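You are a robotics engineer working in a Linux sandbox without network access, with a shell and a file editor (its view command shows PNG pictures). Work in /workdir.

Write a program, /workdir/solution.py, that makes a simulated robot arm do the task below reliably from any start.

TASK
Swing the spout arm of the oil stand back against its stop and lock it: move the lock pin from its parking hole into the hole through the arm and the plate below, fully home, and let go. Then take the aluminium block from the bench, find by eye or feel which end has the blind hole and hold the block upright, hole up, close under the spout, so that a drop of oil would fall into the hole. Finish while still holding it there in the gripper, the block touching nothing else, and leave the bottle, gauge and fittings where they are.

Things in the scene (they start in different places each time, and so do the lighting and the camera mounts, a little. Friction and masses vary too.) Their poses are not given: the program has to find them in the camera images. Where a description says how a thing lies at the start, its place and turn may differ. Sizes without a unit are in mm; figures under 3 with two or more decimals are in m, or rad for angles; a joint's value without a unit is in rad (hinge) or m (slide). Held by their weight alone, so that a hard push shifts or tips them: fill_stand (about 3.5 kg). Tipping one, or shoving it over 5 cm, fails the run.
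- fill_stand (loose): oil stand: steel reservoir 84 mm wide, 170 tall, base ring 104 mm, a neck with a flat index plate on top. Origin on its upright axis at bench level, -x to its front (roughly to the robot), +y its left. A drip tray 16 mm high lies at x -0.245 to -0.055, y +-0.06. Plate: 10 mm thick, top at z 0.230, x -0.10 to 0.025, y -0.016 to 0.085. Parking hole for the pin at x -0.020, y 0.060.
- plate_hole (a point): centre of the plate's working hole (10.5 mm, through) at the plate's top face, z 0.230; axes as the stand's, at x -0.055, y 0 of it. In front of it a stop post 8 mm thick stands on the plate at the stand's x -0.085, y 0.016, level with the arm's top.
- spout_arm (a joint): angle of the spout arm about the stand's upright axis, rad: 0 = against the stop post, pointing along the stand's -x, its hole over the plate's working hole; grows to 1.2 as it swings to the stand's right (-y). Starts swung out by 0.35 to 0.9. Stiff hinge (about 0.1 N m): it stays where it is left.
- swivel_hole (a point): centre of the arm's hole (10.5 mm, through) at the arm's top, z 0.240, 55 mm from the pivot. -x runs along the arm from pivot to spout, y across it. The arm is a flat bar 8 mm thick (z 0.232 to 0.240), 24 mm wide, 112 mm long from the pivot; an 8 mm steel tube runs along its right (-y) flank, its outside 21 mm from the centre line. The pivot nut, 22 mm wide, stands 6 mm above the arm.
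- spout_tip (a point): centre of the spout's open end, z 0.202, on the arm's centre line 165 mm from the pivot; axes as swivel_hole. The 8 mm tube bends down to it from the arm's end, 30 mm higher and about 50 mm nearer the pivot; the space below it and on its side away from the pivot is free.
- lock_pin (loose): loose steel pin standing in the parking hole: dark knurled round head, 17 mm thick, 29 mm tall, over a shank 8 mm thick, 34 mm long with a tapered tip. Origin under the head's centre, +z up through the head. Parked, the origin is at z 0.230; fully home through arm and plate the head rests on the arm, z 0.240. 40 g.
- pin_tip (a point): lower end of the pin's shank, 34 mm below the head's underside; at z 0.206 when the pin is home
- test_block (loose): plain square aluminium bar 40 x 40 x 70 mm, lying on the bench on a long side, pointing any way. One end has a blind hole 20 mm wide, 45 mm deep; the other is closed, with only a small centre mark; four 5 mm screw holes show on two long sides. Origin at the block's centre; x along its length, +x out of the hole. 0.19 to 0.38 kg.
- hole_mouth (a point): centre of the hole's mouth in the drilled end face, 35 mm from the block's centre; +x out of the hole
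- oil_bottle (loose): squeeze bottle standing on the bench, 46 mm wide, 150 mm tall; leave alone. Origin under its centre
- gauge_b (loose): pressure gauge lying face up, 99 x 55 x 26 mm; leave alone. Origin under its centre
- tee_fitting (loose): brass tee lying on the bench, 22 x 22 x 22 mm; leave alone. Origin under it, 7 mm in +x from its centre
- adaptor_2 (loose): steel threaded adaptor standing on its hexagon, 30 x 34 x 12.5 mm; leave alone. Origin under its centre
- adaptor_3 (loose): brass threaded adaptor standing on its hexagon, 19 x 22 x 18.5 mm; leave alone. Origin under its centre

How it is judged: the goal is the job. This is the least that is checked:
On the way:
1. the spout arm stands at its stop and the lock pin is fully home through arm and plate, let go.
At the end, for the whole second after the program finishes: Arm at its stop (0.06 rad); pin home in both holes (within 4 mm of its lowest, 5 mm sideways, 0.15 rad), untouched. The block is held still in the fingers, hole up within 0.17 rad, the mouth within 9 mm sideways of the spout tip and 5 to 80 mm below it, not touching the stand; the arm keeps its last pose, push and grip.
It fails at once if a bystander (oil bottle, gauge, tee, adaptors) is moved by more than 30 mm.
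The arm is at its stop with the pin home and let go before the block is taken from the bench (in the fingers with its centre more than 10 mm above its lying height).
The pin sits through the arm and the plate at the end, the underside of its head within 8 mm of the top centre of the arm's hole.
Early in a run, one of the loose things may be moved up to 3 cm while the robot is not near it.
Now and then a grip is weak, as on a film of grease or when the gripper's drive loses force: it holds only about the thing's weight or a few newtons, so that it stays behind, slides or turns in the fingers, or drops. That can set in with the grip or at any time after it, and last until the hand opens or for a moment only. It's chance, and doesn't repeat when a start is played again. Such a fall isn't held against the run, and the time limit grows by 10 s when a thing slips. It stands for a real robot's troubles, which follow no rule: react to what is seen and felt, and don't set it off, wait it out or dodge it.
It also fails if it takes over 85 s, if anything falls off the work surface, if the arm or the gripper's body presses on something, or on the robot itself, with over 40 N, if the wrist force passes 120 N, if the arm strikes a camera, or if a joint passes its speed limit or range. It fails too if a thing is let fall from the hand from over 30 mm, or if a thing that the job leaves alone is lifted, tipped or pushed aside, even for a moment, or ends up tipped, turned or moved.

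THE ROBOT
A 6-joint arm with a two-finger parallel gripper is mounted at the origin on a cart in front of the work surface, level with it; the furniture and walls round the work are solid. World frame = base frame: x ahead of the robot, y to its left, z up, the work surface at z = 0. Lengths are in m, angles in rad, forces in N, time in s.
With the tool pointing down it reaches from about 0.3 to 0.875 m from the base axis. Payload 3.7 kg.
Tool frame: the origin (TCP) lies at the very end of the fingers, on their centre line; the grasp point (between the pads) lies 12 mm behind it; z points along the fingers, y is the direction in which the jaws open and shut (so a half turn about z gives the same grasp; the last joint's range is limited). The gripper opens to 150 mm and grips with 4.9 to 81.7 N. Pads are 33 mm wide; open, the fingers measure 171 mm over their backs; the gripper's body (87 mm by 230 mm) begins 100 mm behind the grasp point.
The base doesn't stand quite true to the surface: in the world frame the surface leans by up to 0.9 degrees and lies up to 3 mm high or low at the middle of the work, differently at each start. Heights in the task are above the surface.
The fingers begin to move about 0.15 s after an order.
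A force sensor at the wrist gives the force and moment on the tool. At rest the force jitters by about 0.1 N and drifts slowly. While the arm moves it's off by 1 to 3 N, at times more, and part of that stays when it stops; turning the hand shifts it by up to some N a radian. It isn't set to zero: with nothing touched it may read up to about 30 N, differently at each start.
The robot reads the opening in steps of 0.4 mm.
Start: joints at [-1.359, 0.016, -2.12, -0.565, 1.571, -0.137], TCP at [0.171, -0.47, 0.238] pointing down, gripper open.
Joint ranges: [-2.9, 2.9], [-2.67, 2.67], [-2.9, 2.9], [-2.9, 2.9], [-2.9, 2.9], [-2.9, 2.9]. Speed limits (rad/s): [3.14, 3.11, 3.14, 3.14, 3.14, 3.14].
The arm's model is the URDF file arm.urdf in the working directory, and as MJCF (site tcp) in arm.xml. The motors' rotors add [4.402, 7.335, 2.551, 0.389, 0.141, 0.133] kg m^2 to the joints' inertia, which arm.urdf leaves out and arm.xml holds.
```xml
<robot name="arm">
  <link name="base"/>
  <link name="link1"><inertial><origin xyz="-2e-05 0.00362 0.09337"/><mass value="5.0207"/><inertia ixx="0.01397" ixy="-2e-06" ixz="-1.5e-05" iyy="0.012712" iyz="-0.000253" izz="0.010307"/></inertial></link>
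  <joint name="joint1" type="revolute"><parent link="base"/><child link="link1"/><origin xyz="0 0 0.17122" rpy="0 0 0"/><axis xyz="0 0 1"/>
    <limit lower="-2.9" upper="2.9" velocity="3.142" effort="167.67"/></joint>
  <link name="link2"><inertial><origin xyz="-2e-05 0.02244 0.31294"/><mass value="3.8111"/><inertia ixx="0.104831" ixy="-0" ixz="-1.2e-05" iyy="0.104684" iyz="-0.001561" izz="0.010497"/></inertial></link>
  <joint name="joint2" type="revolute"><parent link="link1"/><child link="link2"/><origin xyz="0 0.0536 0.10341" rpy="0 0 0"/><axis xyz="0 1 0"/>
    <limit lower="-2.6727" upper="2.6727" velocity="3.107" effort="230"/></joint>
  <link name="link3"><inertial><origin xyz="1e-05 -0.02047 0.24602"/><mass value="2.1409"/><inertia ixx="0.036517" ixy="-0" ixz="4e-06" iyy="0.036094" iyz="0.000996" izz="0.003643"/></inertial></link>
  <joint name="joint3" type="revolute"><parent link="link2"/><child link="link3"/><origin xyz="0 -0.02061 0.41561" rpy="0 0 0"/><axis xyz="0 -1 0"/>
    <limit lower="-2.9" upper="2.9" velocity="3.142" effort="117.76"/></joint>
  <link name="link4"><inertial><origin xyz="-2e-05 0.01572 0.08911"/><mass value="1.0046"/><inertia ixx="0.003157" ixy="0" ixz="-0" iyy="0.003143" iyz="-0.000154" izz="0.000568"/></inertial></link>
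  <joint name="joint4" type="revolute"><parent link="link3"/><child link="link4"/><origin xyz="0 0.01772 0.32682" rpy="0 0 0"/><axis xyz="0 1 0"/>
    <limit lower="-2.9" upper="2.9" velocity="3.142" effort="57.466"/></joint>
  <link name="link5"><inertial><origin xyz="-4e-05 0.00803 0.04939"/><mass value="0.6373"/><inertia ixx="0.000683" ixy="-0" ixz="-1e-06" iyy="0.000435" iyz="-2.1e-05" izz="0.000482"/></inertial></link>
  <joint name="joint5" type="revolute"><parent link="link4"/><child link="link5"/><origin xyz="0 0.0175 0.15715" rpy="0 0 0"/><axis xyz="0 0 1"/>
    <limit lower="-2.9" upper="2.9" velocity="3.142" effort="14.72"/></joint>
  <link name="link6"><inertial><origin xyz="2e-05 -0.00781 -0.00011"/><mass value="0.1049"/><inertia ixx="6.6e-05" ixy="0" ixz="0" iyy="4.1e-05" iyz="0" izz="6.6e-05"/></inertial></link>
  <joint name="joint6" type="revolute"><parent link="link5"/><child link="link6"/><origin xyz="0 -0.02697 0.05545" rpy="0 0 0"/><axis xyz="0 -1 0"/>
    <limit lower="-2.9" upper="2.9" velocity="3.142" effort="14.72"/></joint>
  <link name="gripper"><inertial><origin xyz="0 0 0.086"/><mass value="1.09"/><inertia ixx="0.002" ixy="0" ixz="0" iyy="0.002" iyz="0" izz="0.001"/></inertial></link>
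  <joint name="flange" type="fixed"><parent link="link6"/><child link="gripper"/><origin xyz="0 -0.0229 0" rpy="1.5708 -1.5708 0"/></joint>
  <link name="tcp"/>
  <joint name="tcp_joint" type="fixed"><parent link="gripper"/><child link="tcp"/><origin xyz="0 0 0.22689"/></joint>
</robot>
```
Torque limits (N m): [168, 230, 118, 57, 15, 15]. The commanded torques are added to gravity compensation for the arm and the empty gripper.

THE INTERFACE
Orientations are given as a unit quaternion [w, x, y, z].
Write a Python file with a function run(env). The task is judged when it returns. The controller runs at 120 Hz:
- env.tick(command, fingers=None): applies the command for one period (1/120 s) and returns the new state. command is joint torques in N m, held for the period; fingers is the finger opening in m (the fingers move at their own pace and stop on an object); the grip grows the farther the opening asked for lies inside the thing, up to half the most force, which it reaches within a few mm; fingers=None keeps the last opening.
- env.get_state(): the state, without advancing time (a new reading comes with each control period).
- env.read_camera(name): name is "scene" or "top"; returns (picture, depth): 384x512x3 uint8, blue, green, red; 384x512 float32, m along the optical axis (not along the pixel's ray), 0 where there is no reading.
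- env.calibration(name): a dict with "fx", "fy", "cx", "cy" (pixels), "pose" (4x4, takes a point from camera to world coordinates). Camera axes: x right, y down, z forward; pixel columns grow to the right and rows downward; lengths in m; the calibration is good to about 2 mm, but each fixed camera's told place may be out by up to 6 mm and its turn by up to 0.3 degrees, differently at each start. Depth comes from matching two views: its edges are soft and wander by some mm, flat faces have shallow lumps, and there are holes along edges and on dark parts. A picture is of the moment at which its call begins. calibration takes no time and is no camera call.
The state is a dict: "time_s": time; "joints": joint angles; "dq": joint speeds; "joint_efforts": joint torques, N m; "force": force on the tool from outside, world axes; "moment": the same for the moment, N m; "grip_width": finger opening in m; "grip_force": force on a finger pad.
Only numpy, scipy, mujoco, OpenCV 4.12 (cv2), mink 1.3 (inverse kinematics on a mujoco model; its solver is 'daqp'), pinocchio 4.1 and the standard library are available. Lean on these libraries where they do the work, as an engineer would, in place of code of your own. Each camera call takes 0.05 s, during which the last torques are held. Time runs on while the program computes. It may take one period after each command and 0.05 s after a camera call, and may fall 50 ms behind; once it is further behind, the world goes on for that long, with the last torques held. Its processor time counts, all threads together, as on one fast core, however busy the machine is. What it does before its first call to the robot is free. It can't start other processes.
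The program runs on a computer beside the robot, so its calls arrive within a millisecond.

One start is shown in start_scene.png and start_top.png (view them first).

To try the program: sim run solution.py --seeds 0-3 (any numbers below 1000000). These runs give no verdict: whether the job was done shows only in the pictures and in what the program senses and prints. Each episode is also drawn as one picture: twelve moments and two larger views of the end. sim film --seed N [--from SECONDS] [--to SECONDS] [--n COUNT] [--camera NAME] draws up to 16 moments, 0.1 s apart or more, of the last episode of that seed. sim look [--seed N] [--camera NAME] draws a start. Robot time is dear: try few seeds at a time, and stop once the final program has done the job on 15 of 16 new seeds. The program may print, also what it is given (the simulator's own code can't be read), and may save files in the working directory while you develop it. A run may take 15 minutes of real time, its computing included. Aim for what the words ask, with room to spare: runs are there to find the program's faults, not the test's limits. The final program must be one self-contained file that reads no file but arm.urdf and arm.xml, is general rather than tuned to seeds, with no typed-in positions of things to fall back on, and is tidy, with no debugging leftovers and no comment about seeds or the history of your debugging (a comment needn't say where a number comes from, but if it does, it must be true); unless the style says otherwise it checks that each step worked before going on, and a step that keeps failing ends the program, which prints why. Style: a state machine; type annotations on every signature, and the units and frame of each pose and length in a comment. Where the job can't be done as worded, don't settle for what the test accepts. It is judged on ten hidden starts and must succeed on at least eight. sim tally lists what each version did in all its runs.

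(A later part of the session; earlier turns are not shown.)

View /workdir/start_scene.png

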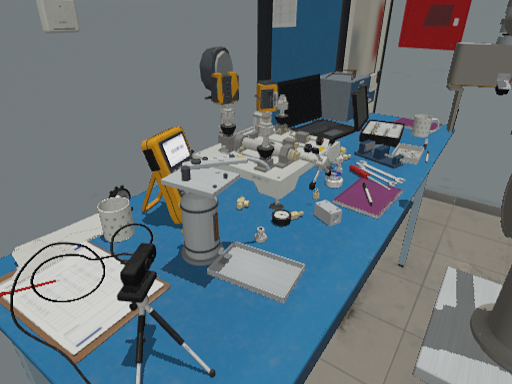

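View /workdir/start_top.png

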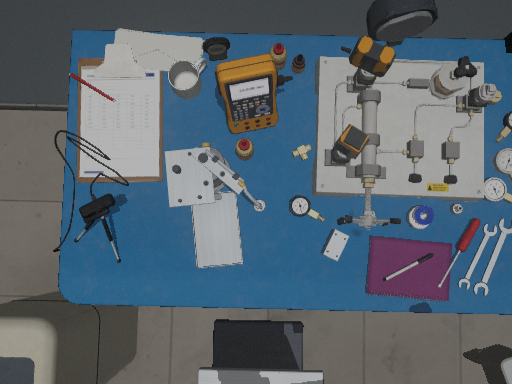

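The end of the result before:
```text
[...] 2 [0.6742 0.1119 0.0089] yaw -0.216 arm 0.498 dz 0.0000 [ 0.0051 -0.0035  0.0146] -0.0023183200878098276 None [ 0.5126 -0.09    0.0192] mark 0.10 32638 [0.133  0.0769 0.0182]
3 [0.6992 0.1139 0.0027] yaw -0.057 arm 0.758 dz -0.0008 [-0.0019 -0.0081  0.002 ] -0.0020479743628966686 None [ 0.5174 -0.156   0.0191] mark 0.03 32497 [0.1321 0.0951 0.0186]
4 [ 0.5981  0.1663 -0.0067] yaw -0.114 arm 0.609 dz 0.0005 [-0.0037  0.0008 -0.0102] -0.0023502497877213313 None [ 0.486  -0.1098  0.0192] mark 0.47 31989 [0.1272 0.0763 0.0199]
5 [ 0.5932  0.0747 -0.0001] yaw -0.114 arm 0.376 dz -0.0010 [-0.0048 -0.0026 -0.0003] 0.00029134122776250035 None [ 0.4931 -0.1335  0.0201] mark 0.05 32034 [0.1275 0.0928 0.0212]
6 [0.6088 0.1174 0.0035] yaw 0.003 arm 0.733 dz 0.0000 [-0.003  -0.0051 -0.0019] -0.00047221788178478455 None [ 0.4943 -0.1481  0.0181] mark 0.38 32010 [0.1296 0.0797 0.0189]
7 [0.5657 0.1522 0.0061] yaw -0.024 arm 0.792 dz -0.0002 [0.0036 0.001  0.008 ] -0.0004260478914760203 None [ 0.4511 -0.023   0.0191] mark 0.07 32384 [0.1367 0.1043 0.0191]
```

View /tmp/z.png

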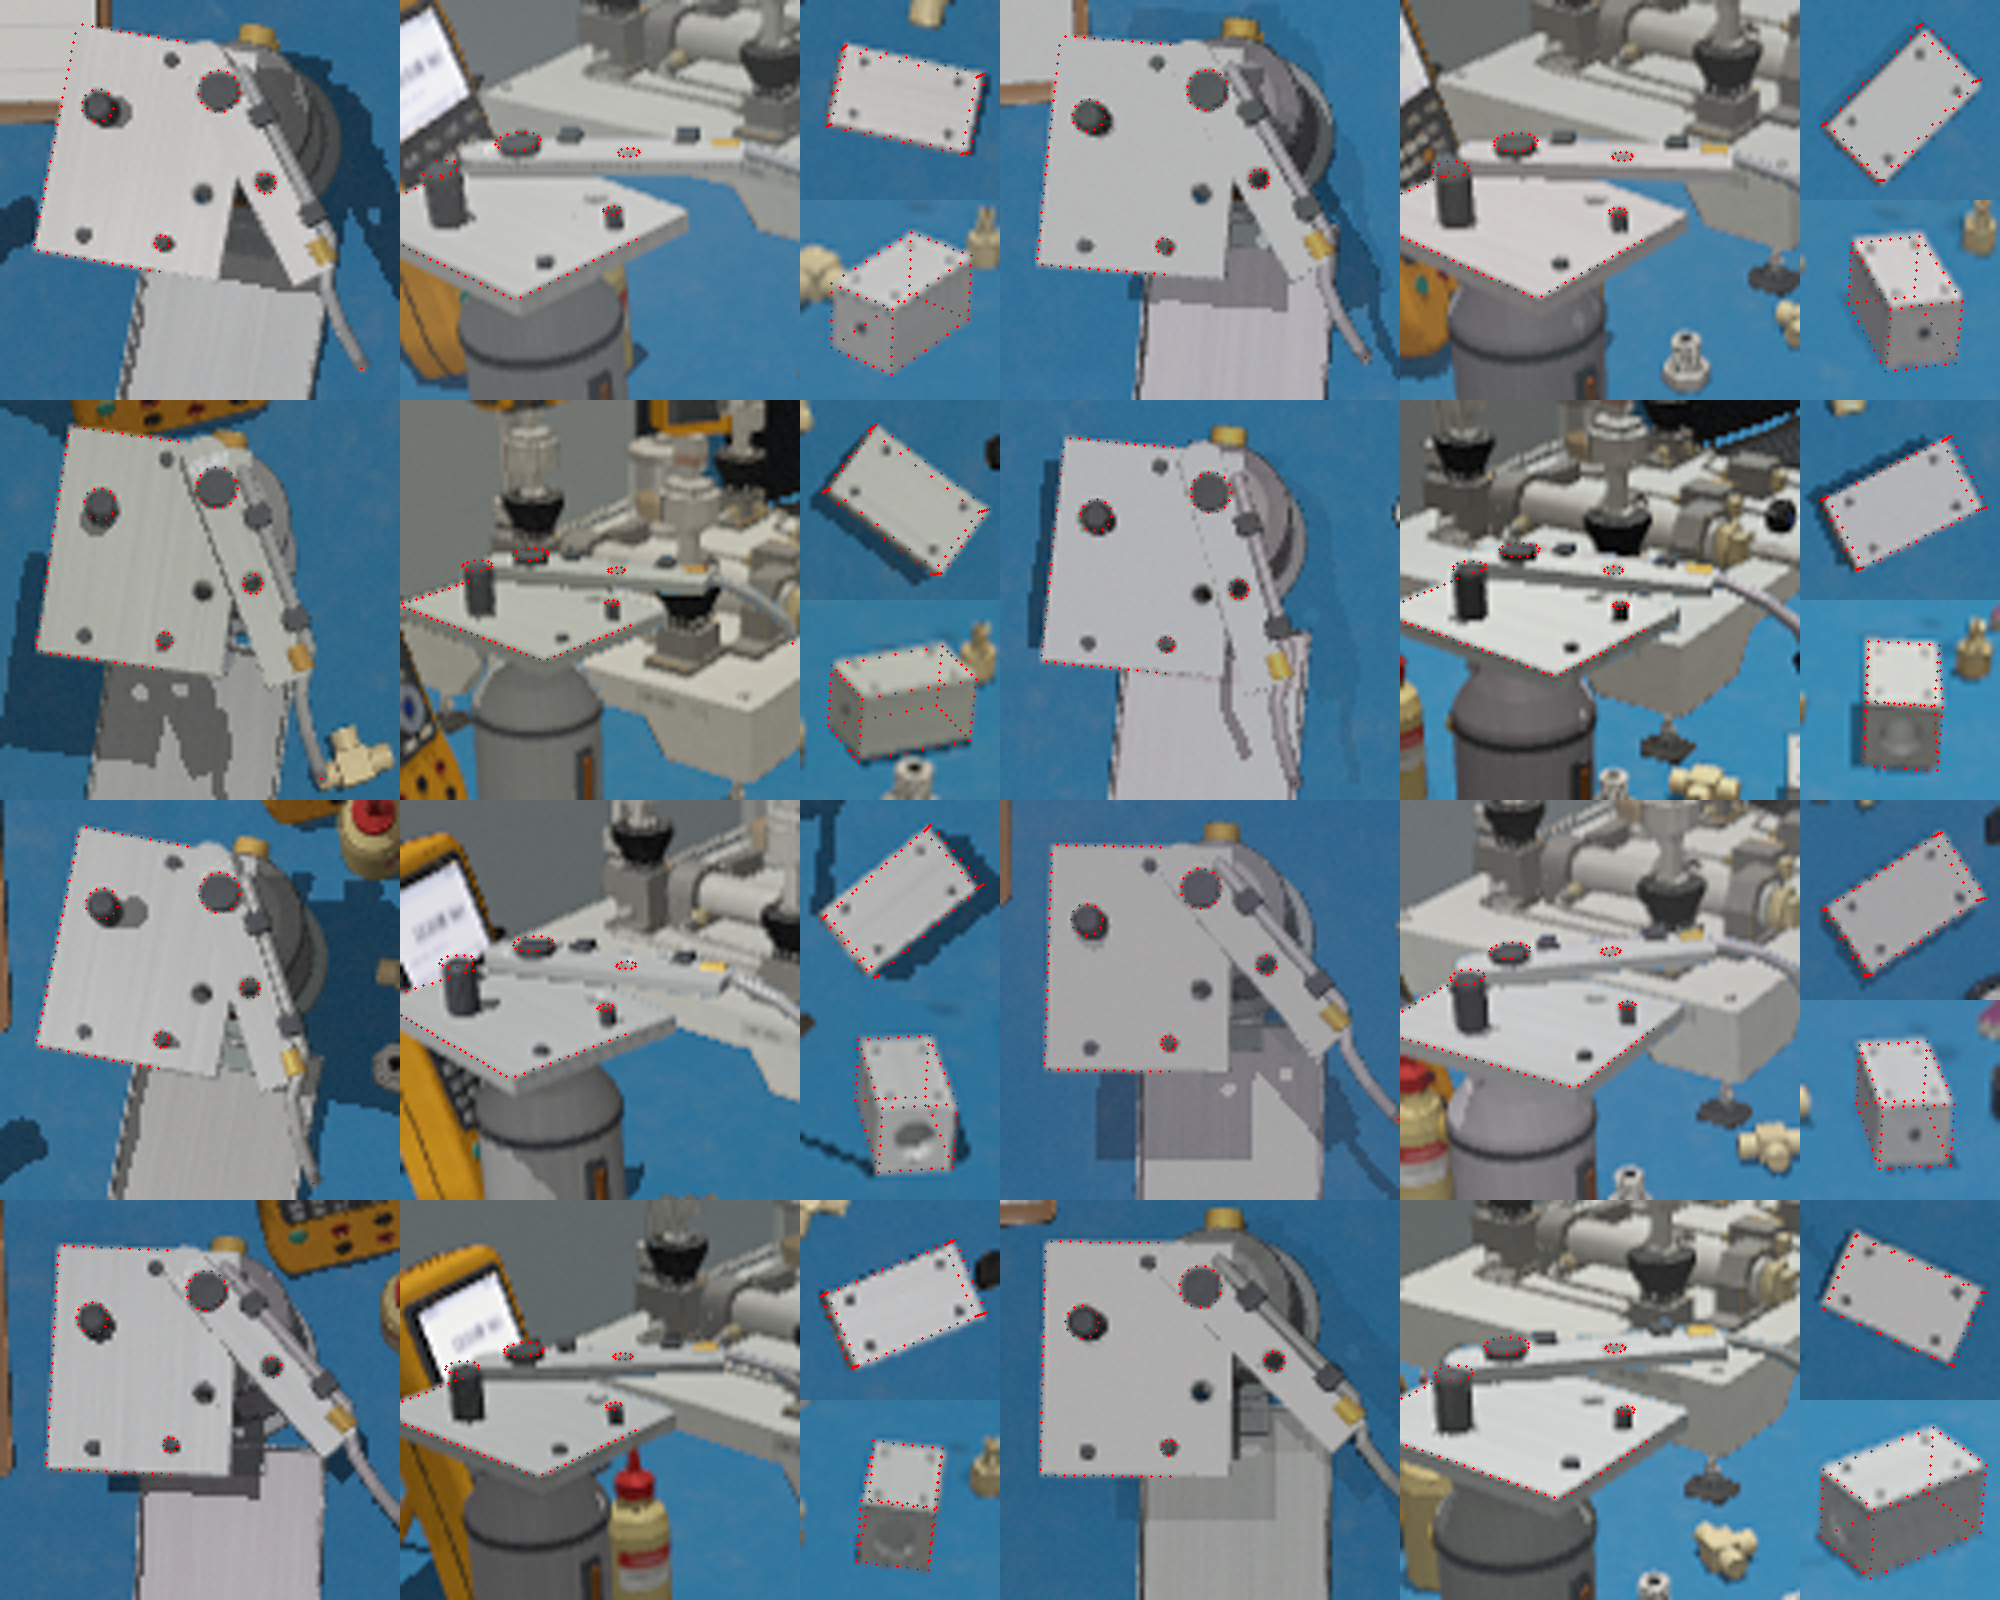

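```bash
cd /workdir; cat > parts/3_motion.py <<'E'
# ---------------------------------------------------------------- kinematics and control

class Kinematics:
    """Forward and inverse kinematics. Joint angles are in rad."""

    JOINT_MARGIN = 0.07  # rad kept from each end of a joint's range

    def __init__(self) -> None:
        spec = mujoco.MjSpec.from_file("arm.xml")
        spec.body("gripper").add_site(name="held", pos=(0, 0, 0.2))
        self.model = spec.compile()
        self.model.opt.gravity[:] = 0  # the robot compensates for it
        self.data = mujoco.MjData(self.model)
        self.configuration = mink.Configuration(self.model)
        self.limits = [mink.ConfigurationLimit(self.model, 0.95, self.JOINT_MARGIN)]
        self.tool_task = mink.FrameTask("tcp", "site", 1.0, 0.3)

    def tool(self, joints: Array) -> Pose:
        """World pose of the tool."""
        self.data.qpos[:] = joints
        mujoco.mj_kinematics(self.model, self.data)
        return self.link("gripper") @ shift(self.model.site("tcp").pos)

    def link(self, name: str) -> Pose:
        """World pose of a link, at the joint angles last given to `tool`."""
        body = self.data.body(name)
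        pose = shift(body.xpos)
        pose[:3, :3] = body.xmat.reshape(3, 3)
        return pose

    def solve(self, tasks: list[mink.Task], seed: Array) -> Array | None:
        """Joint angles near `seed` that meet the tasks, if there are any."""
        self.configuration.update(seed)
        for _ in range(25):
            step = mink.solve_ik(self.configuration, tasks, 1.0, "daqp", 1e-5, limits=self.limits)
            self.configuration.integrate_inplace(step / max(1.0, np.abs(step).max() / 0.4), 1.0)
            if np.abs(step).max() < 2e-3:
                break
        misses = [task.cost * task.compute_error(self.configuration) for task in tasks]
        return self.configuration.q if np.abs(np.concatenate(misses)).max() < 3e-4 else None

    def reach(self, tool: Pose, seed: Array | None = None) -> Array | None:
        """Joint angles for a world pose of the tool; elbow up unless a seed is given."""
        if seed is None:
            bearing = np.arctan2(tool[1, 3], tool[0, 3]) - 0.13
            roll = np.angle(np.exp(1j * (bearing - np.arctan2(tool[0, 1], -tool[1, 1]))))
            seed = np.array([bearing, 0.2, -2.1, -0.73, np.pi / 2, np.clip(roll, -2.8, 2.8)])
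        self.tool_task.set_target(mink.SE3.from_matrix(tool))
        return self.solve([self.tool_task], seed)

    def upright(self, point: Array, axis: Array, place: Pose, seed: Array) -> Array | None:
        """Joint angles that bring a point (m, tool frame) to a world pose's origin and an axis
        (tool frame) along its z. The turn about that axis is left free."""
        self.model.site("held").pos[:] = self.model.site("tcp").pos + point
        position = mink.FrameTask("held", "site", 1.0, 0.0)
        position.set_target(mink.SE3.from_rotation_and_translation(
            mink.SO3.from_matrix(self.tool(seed)[:3, :3]), place[:3, 3]))
        direction = mink.AxisAlignTask("tcp", "site", axis, 0.3)
        direction.set_target(place[:3, 2])
        return self.solve([position, direction], seed)

    def carry_to(self, point: Array, position: Array, joints: Array) -> Array:
        """Bring a point (m, tool frame) to a world position (m) with the wrist's attitude kept."""
        keep_pitch = np.vstack([np.eye(3), (0, -1, 1), np.zeros((2, 3))])
        jacobian = np.zeros((3, 6))
        for _ in range(6):
            now = apply(self.tool(joints), point)
            mujoco.mj_comPos(self.model, self.data)
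            mujoco.mj_jac(self.model, self.data, jacobian, None, now, self.model.body("gripper").id)
            step = np.linalg.lstsq(jacobian @ keep_pitch, position - now)[0]
            joints = joints + keep_pitch @ np.clip(step, -0.4, 0.4)
        return joints


class Robot:
    """Computed-torque control of the arm, with guarded and yielding moves."""

    BANDWIDTH = np.array([28.0, 28.0, 28.0, 34.0, 34.0, 34.0])  # rad/s
    DRY_FRICTION = np.array([1.8, 3.1, 1.2, 0.8, 0.16, 0.15])  # N m
    VISCOUS_FRICTION = np.array([1.8, 3.2, 0.9, 0.6, 0.14, 0.11])  # N m s/rad
    TORQUE_LIMIT = np.array([80.0, 110.0, 60.0, 25.0, 7.0, 7.0])  # N m
    KNOCK = 18.0  # N: a change of wrist force that stops a move through free space

    def __init__(self, env: Any, kinematics: Kinematics) -> None:
        self.env, self.kinematics = env, kinematics
        self.data = mujoco.MjData(kinematics.model)
        self.state = env.get_state()
        self.joints = np.array(self.state["joints"])  # rad, commanded
        self.speeds = np.zeros(6)  # rad/s, commanded
        self.integral = np.zeros(6)  # N m
        self.opening = float(self.state["grip_width"])  # m, commanded
        self.force = np.array(self.state["force"])  # N, world axes, smoothed
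        self.zero = self.force.copy()  # N, world axes: the reading with nothing touched

    def tool(self) -> Pose:
        """The tool's measured world pose."""
        return self.kinematics.tool(self.state["joints"])

    def grips(self, width: float) -> bool:
        """Whether the fingers are closed on something about `width` (m) wide."""
        return self.opening < width and abs(self.state["grip_width"] - width) < 0.004

    def track(self, joints: Array) -> None:
        """Command these joint angles (rad) for one period."""
        model, data = self.kinematics.model, self.data
        speeds = (joints - self.joints) / PERIOD
        error = self.joints - self.state["joints"]
        data.qpos[:], data.qvel[:] = self.state["joints"], speeds
        data.qacc[:] = (np.clip((speeds - self.speeds) / PERIOD, -12, 12)
                        + self.BANDWIDTH**2 * error
                        + 1.6 * self.BANDWIDTH * ((speeds + self.speeds) / 2 - self.state["dq"]))
        mujoco.mj_inverse(model, data)
        self.integral += 5 * PERIOD * model.dof_armature * self.BANDWIDTH**2 * error
        self.integral = np.clip(self.integral, -0.2 * self.TORQUE_LIMIT, 0.2 * self.TORQUE_LIMIT)
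        friction = (self.DRY_FRICTION * np.tanh((speeds + 4 * error) / 0.004)
                    + self.VISCOUS_FRICTION * speeds)
        torque = data.qfrc_inverse + friction + self.integral
        self.state = self.env.tick(np.clip(torque, -self.TORQUE_LIMIT, self.TORQUE_LIMIT),
                                   self.opening)
        self.force += 0.5 * (self.state["force"] - self.force)
        self.joints, self.speeds = joints, speeds

    def wait(self, seconds: float = PERIOD) -> None:
        """Hold still."""
        for _ in range(round(seconds / PERIOD)):
            self.track(self.joints)

    def tare(self) -> None:
        """Take the present wrist force as zero."""
        readings = []
        for _ in range(14):
            self.wait()
            readings.append(self.state["force"])
        self.zero = np.mean(readings[6:], axis=0)

    def set_opening(self, opening: float) -> None:
        """Move the fingers to `opening` (m) through free space."""
        self.opening = opening
        for _ in range(round(1.6 / PERIOD)):
            if abs(self.state["grip_width"] - opening) < 0.0015:
                return
            self.wait()
        raise StepFailed("the fingers do not move")

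    def travel(self, path: CubicSpline, speed: float = 0.7, load: float | None = None) -> None:
        """Follow a joint path (parameter 0 to 1), the tool moving at up to about `speed` (m/s).
        Brakes and fails on a knock, or if a load of the given width (m) leaves the fingers."""
        samples = path(np.linspace(0, 1, 21))
        positions = np.array([self.kinematics.tool(joints)[:3, 3] for joints in samples])
        length = np.linalg.norm(np.diff(positions, axis=0), axis=1).sum()
        sweep = 20 * np.abs(np.diff(samples, axis=0)).max()
        duration = max(0.4, 1.875 * length / speed, 1.875 * sweep / 2.0, 1.1 * np.sqrt(sweep))
        usual, phase, rate, trouble = self.force.copy(), 0.0, 1.0, ""
        while phase < 1 and rate > 0:
            phase += rate * PERIOD / duration
            self.track(path(ease(phase)))
            usual += PERIOD * (self.force - usual)
            if np.linalg.norm(self.force - usual) > self.KNOCK:
                trouble = "the hand knocked against something"
            elif load is not None and self.state["grip_width"] < load - 0.008:
                trouble = "the load slipped out of the fingers"
            if trouble:
                rate -= PERIOD / 0.15
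        self.wait(0.05)
        if trouble:
            raise StepFailed(trouble)

    def trace(self, path: Callable[[float], Pose], seconds: float, limit: float,
              yielding: bool = False) -> bool:
        """Move the tool through world poses (parameter 0 to 1), giving way sideways if
        `yielding`. Returns whether a force over `limit` (N) stopped it."""
        give = np.zeros(3)  # m, world
        count = max(1, round(seconds / PERIOD))
        for step in range(1, count + 1):
            felt = self.force - self.zero
            if np.linalg.norm(felt) > limit:
                self.wait()
                return True
            if yielding:
                give[:2] += 0.003 * PERIOD * np.clip(felt - np.clip(felt, -0.7, 0.7), -5, 5)[:2]
            joints = self.kinematics.reach(shift(give) @ path(ease(step / count)), self.joints)
            if joints is None or np.abs(joints - self.joints).max() > 2.5 * PERIOD:
                raise StepFailed("the move leaves the arm's reach")
            self.track(joints)
        return False

    def slide(self, offset: Array, speed: float, limit: float, yielding: bool = False) -> bool:
        """As `trace`, in a straight line by `offset` (m, world) at up to `speed` (m/s)."""
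        start = self.kinematics.tool(self.joints)
        length = np.linalg.norm(offset)

        def line(progress: float) -> Pose:
            return shift(progress * offset) @ start

        return self.trace(line, max(1.875 * length / speed, 2 * np.sqrt(length)), limit, yielding)

    def slide_to(self, position: Array, speed: float, limit: float = 7.0) -> None:
        """Move the tool straight to a world position (m); fails if it meets `limit` (N)."""
        if self.slide(position - self.kinematics.tool(self.joints)[:3, 3], speed, limit):
            raise StepFailed("something is in the hand's way")

    def grasp(self, width: float) -> None:
        """Close gently on a thing `width` (m) wide, letting it centre the hand, then squeeze."""
        start, opening = self.kinematics.tool(self.joints), self.opening

        def closing(progress: float) -> Pose:
            self.opening = opening + (width - 0.003 - opening) * progress
            return start

        self.tare()
        self.trace(closing, 0.9, np.inf, yielding=True)
        self.opening = max(0.0, width - 0.015)
        self.wait(0.35)
        if not self.grips(width):
            raise StepFailed(f"the fingers closed to {1000 * self.state['grip_width']:.0f} mm, "
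                             f"not {1000 * width:.0f} mm")

    def view(self, camera: str, frames: int) -> View:
        """Stand still and look through a camera."""
        shots = []
        for _ in range(frames):
            self.wait(2 * PERIOD)
            shots.append(self.env.read_camera(camera))
        return View(self.env.calibration(camera), shots)


# ------------------------------------------------------------------------------ planning

class Box(NamedTuple):
    """A box with rounded edges, fixed to a link or to the tool."""
    pose: Pose  # in that link's frame
    half: Array  # m, without the rounding
    radius: float = 0.0  # m


class Grasp(NamedTuple):
    """A way to take hold of a thing, or to put it down."""
    tool: Pose  # world
    opening: float  # m
    ready: Array  # rad: joint angles with the tool APPROACH short of its pose


HAND_PARTS = (Box(shift((0, 0, -0.169)), np.array([0.028, 0.115, 0.058])),  # body
              Box(shift((-0.046, 0, -0.135)), np.array([0.020, 0.022, 0.026])),  # its camera
              Box(shift((0, 0, -0.280)), 0.040 * Z, 0.036))  # last joint
ARM_PARTS = (("link4", Box(shift((0, 0.0175, 0.100)), 0.090 * Z, 0.038)),
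             ("link4", Box(shift((0, -0.045, 0)), 0.055 * Y, 0.045)),
             ("link3", Box(shift((0, -0.030, 0.250)), 0.070 * Z, 0.050)))
APPROACH = 0.06  # m: length of the straight move to a grasp and back
BESIDE_SPOUT = np.array([-0.09, 0, 0, 0, 0, 0])  # rad: from under the spout into clear view


def joint_path(*joints: Array) -> CubicSpline:
    """A smooth path (parameter 0 to 1) through joint angles (rad)."""
    return CubicSpline(np.linspace(0, 1, len(joints)), joints, bc_type="natural")


class Planner:
    """Chooses grasps, postures and paths that keep clear of what the cameras saw."""

    FAR = 0.025  # m: clearances are not measured beyond this
    ROOM = 0.014  # m: the clearance wanted in free space

    def __init__(self, robot: Robot, bench: Pose, obstacles: Array) -> None:
        self.robot, self.kinematics = robot, robot.kinematics
        self.bench = bench  # world
        self.obstacles = cKDTree(obstacles, balanced_tree=False)  # m, world

    def box_clearance(self, frame: Pose, box: Box, sink: float = 0.0) -> float:
        """Clearance (m) of a box on a frame (world); the bench counts as `sink` (m) lower."""
        pose = frame @ box.pose
        lowest = into(self.bench, pose[:3, 3])[2] - np.abs(pose[2, :3]) @ box.half + sink
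        near = self.obstacles.query_ball_point(
            pose[:3, 3], np.linalg.norm(box.half) + box.radius + self.FAR, return_sorted=False)
        if near:
            lowest = min(lowest, box_distance(into(pose, self.obstacles.data[near]), box.half).min())
        return min(self.FAR, lowest - box.radius)

    def hand_clearance(self, tool: Pose, opening: float, load: Box | None = None) -> float:
        """Clearance (m) of the hand at a world pose, open by `opening` (m), and of its load."""
        half = np.array([PAD_HALF_WIDTH, FINGER_THICKNESS / 2, FINGER_LENGTH / 2])
        low = [Box(shift((0, side * (opening / 2 + half[1]), -half[2])), half) for side in (-1, 1)]
        return min([self.box_clearance(tool, box, 0.012) for box in (*low, load) if box]
                   + [self.box_clearance(tool, box) for box in HAND_PARTS])

    def clearance(self, joints: Array, opening: float, load: Box | None = None) -> float:
        """Clearance (m) of the whole robot; negative if it folds too near to itself."""
        tool = self.kinematics.tool(joints)
        wrist = self.kinematics.link("link4")[:3, 3]
        if np.any(np.abs(joints) > (2.0, 1.5, 2.68, 1.95, 2.84, 2.84)) or (
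                wrist[2] < 0.42 and np.hypot(wrist[0], wrist[1]) < 0.17):
            return -1.0
        return min([self.box_clearance(self.kinematics.link(name), box) for name, box in ARM_PARTS]
                   + [self.hand_clearance(tool, opening, load)])

    def route(self, start: Array, goal: Array, opening: float,
              load: Box | None = None) -> CubicSpline:
        """A clear path between two sets of joint angles (rad). Ever wider detours are tried,
        inward and upward, so a load stays as low over the bench as the clutter allows."""
        ends = np.array([self.kinematics.tool(joints)[:3, 3] for joints in (start, goal)])
        at_ends = [self.clearance(joints, opening, load) - 0.003 for joints in (start, goal)]
        random = np.random.default_rng(0)
        checks = random.permutation(np.linspace(0, 1, 42)[1:-1])
        wanted = np.minimum(self.ROOM, np.minimum(at_ends[0] + 0.05 * checks,
                                                  at_ends[1] + 0.05 * (1 - checks)))
        for width in np.linspace(0, 1, 400) ** 0.6:
            vias = []
            inward, upward, lead = width * random.uniform((0, -0.03, -0.5), (0.3, 0.3, 0.5))
            for share in (0.25, 0.5, 0.75):
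                position = ends[0] + share * (ends[1] - ends[0])
                radius = np.hypot(position[0], position[1])
                drawn_in = max(min(radius, 0.36), radius - inward * random.uniform(0.4, 1))
                position[:2] *= drawn_in / radius
                position[2] += upward * random.uniform(0.2, 1)
                blend = start + np.clip(share + lead, 0, 1) * (goal - start)
                vias.append(self.kinematics.carry_to(np.zeros(3), position, blend))
            path = joint_path(start, *vias, goal)
            if all(self.clearance(joints, opening, load) >= least
                   for joints, least in zip(path(checks), wanted)):
                return path
            self.robot.wait()
        raise StepFailed("there is no clear path")

    def approach(self, tool: Pose, opening: float, load: Box) -> Grasp | None:
        """The grasp at this world pose, if the arm can go in, open by `opening` (m), and out."""
        there = self.kinematics.reach(tool)
        self.robot.wait()
        if there is None or self.clearance(there, opening) < 0.002:
            return None
        ready = self.kinematics.reach(tool @ shift(-APPROACH * Z), there)
        if ready is None or min(self.clearance(ready + share * (there - ready), opening, load)
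                                for share in (0, 0.33, 0.67)) < 0.002:
            return None
        return Grasp(tool, opening, ready)

    def grasps(self, bar: Pose, half: Array) -> Iterator[Grasp]:
        """Clear grasps, best first, across a bar (world pose, x along it; half sizes in m)."""
        height = into(self.bench, bar[:3, 3])[2]
        jaws = [sign * axis for axis in bar[:3, 1:3].T for sign in (1, -1) if abs(axis[2]) < 0.5]
        ranked = []
        for jaw, lean, along, slack in product(jaws, np.linspace(-1, 1, 11), (0, -0.25, 0.25),
                                               (0.022, 0.012)):
            level = np.cross(Z, jaw) / np.linalg.norm(np.cross(Z, jaw))
            tool = shift(apply(bar, along * half * X))
            tool[:3, :3] = np.c_[level, jaw, np.cross(level, jaw)]
            depth = (height - 0.006 - PAD_HALF_WIDTH * abs(np.sin(lean))) / np.cos(lean)
            tool = tool @ turn(lean * Y) @ shift(min(depth, 0.014) * Z)
            opening = 2 * half[1] + slack
            tight = max(0.0, self.ROOM - self.hand_clearance(tool, opening))
            if tight < self.ROOM - 0.002:
                ranked.append((abs(lean) + 1.5 * abs(along) - 45 * slack + 100 * tight,
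                               len(ranked), tool, opening))
        for _, _, tool, opening in sorted(ranked):
            if grasp := self.approach(tool, opening, Box(np.linalg.inv(tool) @ bar, half)):
                yield grasp

    def uprights(self, point: Array, axis: Array, place: Pose) -> Iterator[Array]:
        """Postures (rad), from the left round to the right, for Kinematics.upright's task."""
        for pitch, bend in ((2.1, 0), (2.65, 0), (np.pi, -0.3), (np.pi, -0.7), (np.pi, -1.1),
                            (1.7, 0.3), (3.5, -1.5), (1.6, 2.5)):
            seeds = [np.array([0.8 if bend < 2 else -0.4, 0.5, -2.3, pitch - 2.8, bend, roll])
                     for roll in np.linspace(-2.7, 2.7, 11)]
            rises = [self.kinematics.tool(seed)[2, :3] @ axis for seed in seeds]
            joints = self.kinematics.upright(point, axis, place, seeds[int(np.argmax(rises))])
            self.robot.wait()
            if joints is not None:
                yield joints

    def hold(self, block: Box, place: Pose) -> Array | None:
        """Clear joint angles (rad) with the held block upright, its mouth at a world pose."""
        if not -0.8 < block.pose[2, 0] < 0.25:  # else the hand would meet the spout or the bench
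            return None
        for joints in self.uprights(apply(block.pose, MOUTH), block.pose[:3, 0], place):
            if min(self.clearance(joints + share * BESIDE_SPOUT, 2 * block.half[1], block)
                   for share in (0, 0.5, 1)) > 0.012:
                return joints
        return None

    def lay_downs(self, block: Box, spout: Array) -> Iterator[Grasp]:
        """Ways to lay the held block on its side on a free patch of bench, best first. The
        patch is looked for to the right of the spout (m, world)."""
        spots = apply(self.bench, lattice(np.arange(0.40, 0.56, 0.02), np.arange(-0.3, 0.3, 0.02), 0))
        spots = spots[spots[:, 1] < spout[1]]
        room = cKDTree(self.obstacles.data[:, :2], balanced_tree=False).query(spots[:, :2])[0]
        rolls = [turn(k * np.pi / 2 * X) @ np.linalg.inv(block.pose) for k in range(4)]
        from_above = rolls[int(np.argmin([roll[2, 2] for roll in rolls]))]
        for spot, heading in product(spots[np.argsort(-room)[:24:2]], (-1.6, -0.9, -2.3, 1.6, 0, 3)):
            tool = shift(spot + BLOCK_HALF[2] * Z) @ turn(heading * Z) @ from_above
            opening = 2 * block.half[1] + 0.022
            if self.hand_clearance(shift(0.008 * Z) @ tool, opening, block) > 0.008:
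                if grasp := self.approach(shift(0.004 * Z) @ tool, opening, block):
                    yield grasp


E
cat > parts/4_job.py <<'E'
# ------------------------------------------------------------------------- state machine

class State(Enum):
    CALIBRATE = auto()
    SURVEY = auto()
    SWING_ARM = auto()
    PULL_PIN = auto()
    INSERT_PIN = auto()
    PICK_BLOCK = auto()
    CARRY_BLOCK = auto()
    INSPECT_BLOCK = auto()
    PRESENT_BLOCK = auto()
    LAY_BLOCK = auto()
    DONE = auto()


class Job:
    """One method for each state; each returns the next state or raises StepFailed."""

    LOOKOUT = pointing_down((0.31, 0.08, 0.30), -0.15)  # world: the hand in view, the work too
    GAP = 0.022  # m from the spout's tip down to the hole's mouth
    TRIES = 4  # times a state may be entered

    def __init__(self, env: Any) -> None:
        self.kinematics = Kinematics()
        self.lookout = self.kinematics.reach(self.LOOKOUT)  # rad
        self.robot = Robot(env, self.kinematics)
        self.corrections = {"top": np.eye(4), "scene": np.eye(4)}  # told world to true world
        self.bench = self.stand = self.pin = np.eye(4)  # world
        self.arm_angle = 0.0  # rad
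        self.pin_in_hand = np.eye(4)  # tool frame
        self.block = Box(np.eye(4), BLOCK_HALF)  # tool frame
        self.top: View
        self.scene: View
        self.planner: Planner

    def run(self) -> None:
        """Step through the states until the job is done or a step keeps failing."""
        state, why = State.CALIBRATE, "its result did not last"
        entries: Counter[State] = Counter()
        failures: Counter[State] = Counter()
        while state is not State.DONE:
            entries[state] += 1
            if failures[state] >= self.TRIES or (
                    state is not State.SURVEY and entries[state] > self.TRIES + 2):
                print(f"Giving up: {state.name} keeps failing: {why}.")
                return
            print(f"{self.robot.state['time_s']:5.1f} s  {state.name}")
            try:
                state = getattr(self, state.name.lower())()
            except StepFailed as failure:
                why = str(failure)
                print(f"         failed: {why}")
                failures[state] += 1
                state = self.after_failure(state)
        print(f"{self.robot.state['time_s']:5.1f} s  Done: arm locked, block held under the spout.")

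    def after_failure(self, state: State) -> State:
        """Where to go on from, by what is in the hand."""
        if state is State.CALIBRATE:
            return state
        if self.robot.grips(2 * BLOCK_HALF[1]):
            return State.LAY_BLOCK
        return State.INSERT_PIN if self.robot.grips(HEAD_WIDTH) else State.SURVEY

    def view(self, camera: str, frames: int = 3) -> View:
        """A camera's view, with its pose corrected."""
        view = self.robot.view(camera, frames)
        view.pose = self.corrections[camera] @ view.pose
        return view

    def look(self) -> None:
        """Find the bench, the stand, its arm and the obstacles with the top camera."""
        self.top = self.view("top")
        self.bench = find_bench(self.top)
        self.stand = find_stand(self.top, self.bench)
        self.robot.wait(3 * PERIOD)
        self.arm_angle = find_arm_angle(self.top, self.stand)
        obstacles = find_obstacles(self.top, self.bench, self.stand, self.arm_angle)
        self.planner = Planner(self.robot, self.bench, obstacles)

    def go(self, joints: Array | None, opening: float) -> None:
        """Take the empty hand to these joint angles (rad), opening it to `opening` (m)."""
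        if joints is None:
            raise StepFailed("the place is out of reach")
        self.robot.opening = opening
        widest = max(opening, self.robot.state["grip_width"])
        self.robot.travel(self.planner.route(self.robot.joints, joints, widest))
        self.robot.set_opening(opening)
        self.robot.tare()

    def carry(self, joints: Array, load: Box) -> None:
        """Take a load to these joint angles (rad)."""
        width = 2 * load.half[1]
        self.robot.travel(self.planner.route(self.robot.joints, joints, width, load), 0.3, width)

    def withdraw(self, distance: float) -> None:
        """Back the hand off along its fingers by `distance` (m)."""
        self.robot.slide(-distance * self.robot.tool()[:3, 2], 0.2, 30.0)

    def under_spout(self) -> Pose:
        """World pose, z up, at which the hole's mouth is wanted."""
        return shift(apply(self.stand @ turn(self.arm_angle * Z), SPOUT_TIP) - self.GAP * Z)

    def calibrate(self) -> State:
        """Correct the top camera's told pose by where it sees the hand."""
        self.look()
        self.go(self.lookout, 0.0)
        top, tool = self.robot.view("top", 3), self.robot.tool()
        self.corrections["top"] = tool @ np.linalg.inv(find_hand(top, tool))
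        return State.SURVEY

    def survey(self) -> State:
        """Stand back, see how far the job has got, and choose the next step."""
        if np.abs(self.robot.joints - self.lookout).max() > 0.01:
            self.go(self.lookout, self.robot.opening)
        self.look()
        self.scene = self.robot.view("scene", 2)
        self.corrections["scene"] = shift(scene_offset(self.scene, self.stand))
        self.scene.pose = self.corrections["scene"] @ self.scene.pose
        parked, home = self.stand @ shift(PARK_HOLE), self.stand @ shift(WORK_HOLE)
        if pin_height(self.top, self.scene, parked) is not None:
            self.pin = parked
            return State.SWING_ARM if self.arm_angle > AT_STOP else State.PULL_PIN
        height = pin_height(self.top, self.scene, home)
        if height is None:
            raise StepFailed("the pin is in neither hole")
        self.arm_angle = 0.0
        if height > 0.004:
            self.pin = home @ shift(height * Z)
            return State.PULL_PIN
        return State.PICK_BLOCK

    def swing_arm(self) -> State:
        """Push the arm round by its tube with the closed fingers until the stop is felt."""
        def pushing(angle: float) -> Pose:
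            """World pose of the tool when it touches the arm at `angle` (rad)."""
            corner = apply(turn(angle * Z), (-0.074, TUBE_FLANK, PLATE_TOP - 0.003))
            return self.stand @ pointing_down(corner + (FINGER_THICKNESS, -PAD_HALF_WIDTH, 0),
                                              -np.pi / 2)

        def sweep(start: float, end: float, seconds: float, limit: float) -> bool:
            """Push between two angles (rad); returns whether `limit` (N) was met."""
            def arc(progress: float) -> Pose:
                return pushing(start + progress * (end - start))

            return self.robot.trace(arc, seconds, limit)

        behind, nearly = self.arm_angle + 0.16, 0.05  # rad
        self.go(self.kinematics.reach(pushing(behind) @ shift(-0.05 * Z)), 0.0)
        try:
            self.robot.slide_to(pushing(behind)[:3, 3], 0.09)
            self.robot.tare()
            if not (sweep(behind, nearly, 0.6 + 1.8 * behind, 5.5)
                    or sweep(nearly, -0.06, 1.8, 3.8)):
                raise StepFailed("the stop was not felt")
            self.robot.slide(-0.005 * self.stand[:3, 1], 0.04, 30.0)
        finally:
            self.withdraw(0.05)
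        return State.SURVEY

    def pull_pin(self) -> State:
        """Grip the standing pin by its head and draw it out of its hole."""
        grip = pointing_down(0.007 * Z, -np.pi / 2)  # pin frame
        self.pin_in_hand = np.linalg.inv(grip)
        self.go(self.kinematics.reach(self.pin @ grip @ shift(-0.045 * Z)), 0.032)
        try:
            self.robot.slide_to((self.pin @ grip)[:3, 3], 0.08)
            self.robot.grasp(HEAD_WIDTH)
            rise = ARM_TOP + SHANK_LENGTH + 0.008 - into(self.stand, self.pin[:3, 3])[2]
            if self.robot.slide(rise * self.stand[:3, 2], 0.08, 12.0, yielding=True):
                raise StepFailed("the pin sticks in its hole")
            if not self.robot.grips(HEAD_WIDTH):
                raise StepFailed("the pin stayed behind")
        except StepFailed:
            self.robot.set_opening(0.032)
            self.withdraw(0.04)
            raise
        return State.INSERT_PIN

    def insert_pin(self) -> State:
        """Feel the pin down through arm and plate until its head rests, and let go."""
        robot, up = self.robot, self.stand[:3, 2]

        def proud() -> float:
            """How far (m) the head is above the arm."""
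            return into(self.stand, (robot.tool() @ self.pin_in_hand)[:3, 3])[2] - ARM_TOP

        for miss in (np.zeros(3), *0.0025 * compass(6)):
            hover = apply(self.stand, WORK_HOLE + miss + (SHANK_LENGTH + 0.005) * Z)
            robot.slide_to(hover - robot.tool()[:3, :3] @ self.pin_in_hand[:3, 3], 0.15, 10.0)
            robot.tare()
            if not robot.slide(-0.021 * up, 0.025, 5.0, yielding=True):
                robot.slide(-(proud() + 0.003) * up, 0.035, 5.0, yielding=True)
            print("proud", proud(), robot.force - robot.zero, into(self.stand, (robot.tool() @ self.pin_in_hand)[:3, 3]))
            if proud() < SHANK_LENGTH / 2 or not robot.grips(HEAD_WIDTH):
                robot.set_opening(0.032)
                self.withdraw(0.045)
                return State.SURVEY
            robot.slide((SHANK_LENGTH + 0.005 - proud()) * up, 0.06, 20.0, yielding=True)
        raise StepFailed("the pin does not enter the holes")

    def pick_block(self) -> State:
        """Take the block in a grasp from which it can be held under the spout, or, if there is
        none, in one from which it can be laid down in a better place."""
        block = point_to_hole(self.scene, find_block(self.top, self.scene, self.bench))
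        others = self.planner.obstacles.data
        others = others[box_distance(into(block, others), BLOCK_HALF) > 0.008]
        self.planner = Planner(self.robot, self.bench, others)
        grasp, following = self.choose_grasp(block)
        self.go(grasp.ready, grasp.opening)
        try:
            self.robot.slide_to(grasp.tool[:3, 3], 0.09)
            self.robot.grasp(2 * BLOCK_HALF[1])
        except StepFailed:
            self.robot.set_opening(grasp.opening)
            raise
        finally:
            self.robot.slide_to(apply(grasp.tool, -APPROACH * Z), 0.12, 25.0)
        if not self.robot.grips(2 * BLOCK_HALF[1]):
            raise StepFailed("the block stayed behind")
        return following

    def choose_grasp(self, block: Pose) -> tuple[Grasp, State]:
        """The grasp for the block at this world pose, and the state that it leads on to."""
        place, grasps = self.under_spout(), []
        for grasp in self.planner.grasps(block, BLOCK_HALF):
            self.block = Box(np.linalg.inv(grasp.tool) @ block, BLOCK_HALF)
            if self.planner.hold(self.block, place) is not None:
                return grasp, State.CARRY_BLOCK
            grasps.append((grasp, self.block))
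        for grasp, self.block in grasps:
            if next(self.planner.lay_downs(self.block, place[:3, 3]), None):
                return grasp, State.LAY_BLOCK
        raise StepFailed("there is no room to grasp the block")

    def carry_block(self) -> State:
        """Turn the block upright and bring it beside the spout."""
        joints = self.planner.hold(self.block, self.under_spout())
        if joints is None:
            raise StepFailed("the block cannot be held upright in this grasp")
        self.carry(joints + BESIDE_SPOUT, self.block)
        return State.INSPECT_BLOCK

    def inspect_block(self) -> State:
        self.view("top"), self.view("scene")
        return State.PRESENT_BLOCK

    def present_block(self) -> State:
        self.robot.travel(joint_path(self.robot.joints, self.robot.joints - BESIDE_SPOUT), 0.1)
        self.view("top"), self.view("scene")
        return State.DONE

    def lay_block(self) -> State:
        return State.DONE


def run(env: Any) -> None:
    """Entry point."""
    cv2.setNumThreads(1)
    Job(env).run()
E
cat parts/[1-4]*.py > solution.py
cat > dev/t2.py <<'E'
import sys,pickle,time; sys.path.insert(0,'.')
from solution import *
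np.set_printoptions(suppress=True,precision=2,linewidth=200)
class Env:
    def get_state(s): return dict(joints=np.array([-1.359, 0.016, -2.12, -0.565, 1.571, -0.137]),grip_width=.15,force=np.zeros(3))
def setup(i):
    D=pickle.load(open(f'data/s{i}.pkl','rb')); j=Job(Env()); j.n=0
    def wait(s=PERIOD): j.n+=1
    j.robot.wait=wait; j.robot.view=lambda n,k:View(D[n],[f[n] for f in D['f'][:k]])
    j.look(); j.planner.route(j.robot.joints,j.lookout,.15); j.robot.joints=j.lookout; j.survey()
    blk=find_block(j.top,j.scene,j.bench); o=j.planner.obstacles.data; o=o[box_distance(into(blk,o),BLOCK_HALF)>.008].copy()
    k=apply(j.stand,stand_points(0)); o[:len(k)]=k; j.arm_angle=0; j.planner=Planner(j.robot,j.bench,o); return j,blk
def trial(j,b,tag):
    t=time.process_time(); j.n=0
    try:
        g,st=j.choose_grasp(b); t1=time.process_time(); j.planner.route(j.lookout,g.ready,g.opening); n0=j.n
        if st is State.CARRY_BLOCK: q=j.planner.hold(j.block,j.under_spout())+BESIDE_SPOUT
        else: q=next(j.planner.lay_downs(j.block,j.under_spout()[:3,3])).ready
        p=j.planner.route(g.ready,q,.04,j.block); P=np.array([j.kinematics.tool(x)[:3,3] for x in p(np.linspace(0,1,30))])
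        print(tag,st.name,'dip %.2f along %.3f open %.3f clr %.3f'%(-np.arcsin(j.block.pose[2,0]),j.block.pose[0,3],g.opening,j.planner.hand_clearance(g.tool,g.opening)),'j6 %.1f'%g.ready[5],q,'minx %.2f maxz %.2f'%(P[:,0].min(),P[:,2].max()),n0,j.n-n0,'%.2f %.2f'%(t1-t,time.process_time()-t1))
    except StepFailed as e: print(tag,'FAIL',e,j.n,'%.1f'%(time.process_time()-t))
if __name__=='__main__':
  for i in range(8):
    j,blk=setup(i)
    for a in (0,np.pi,1.57,-1.57): trial(j,blk@turn(a*Z),(i,round(a)))
E
OMP_NUM_THREADS=1 python dev/t2.py
```

```text
Traceback (most recent call last):
  File "/workdir/dev/t2.py", line 24, in <module>
    j,blk=setup(i)
          ~~~~~^^^
  File "/workdir/dev/t2.py", line 10, in setup
    j.look(); j.planner.route(j.robot.joints,j.lookout,.15); j.robot.joints=j.lookout; j.survey()
              ~~~~~~~~~~~~~~~^^^^^^^^^^^^^^^^^^^^^^^^^^^^^^
  File "/workdir/solution.py", line 733, in route
    raise StepFailed("there is no clear path")
solution.StepFailed: there is no clear path
```

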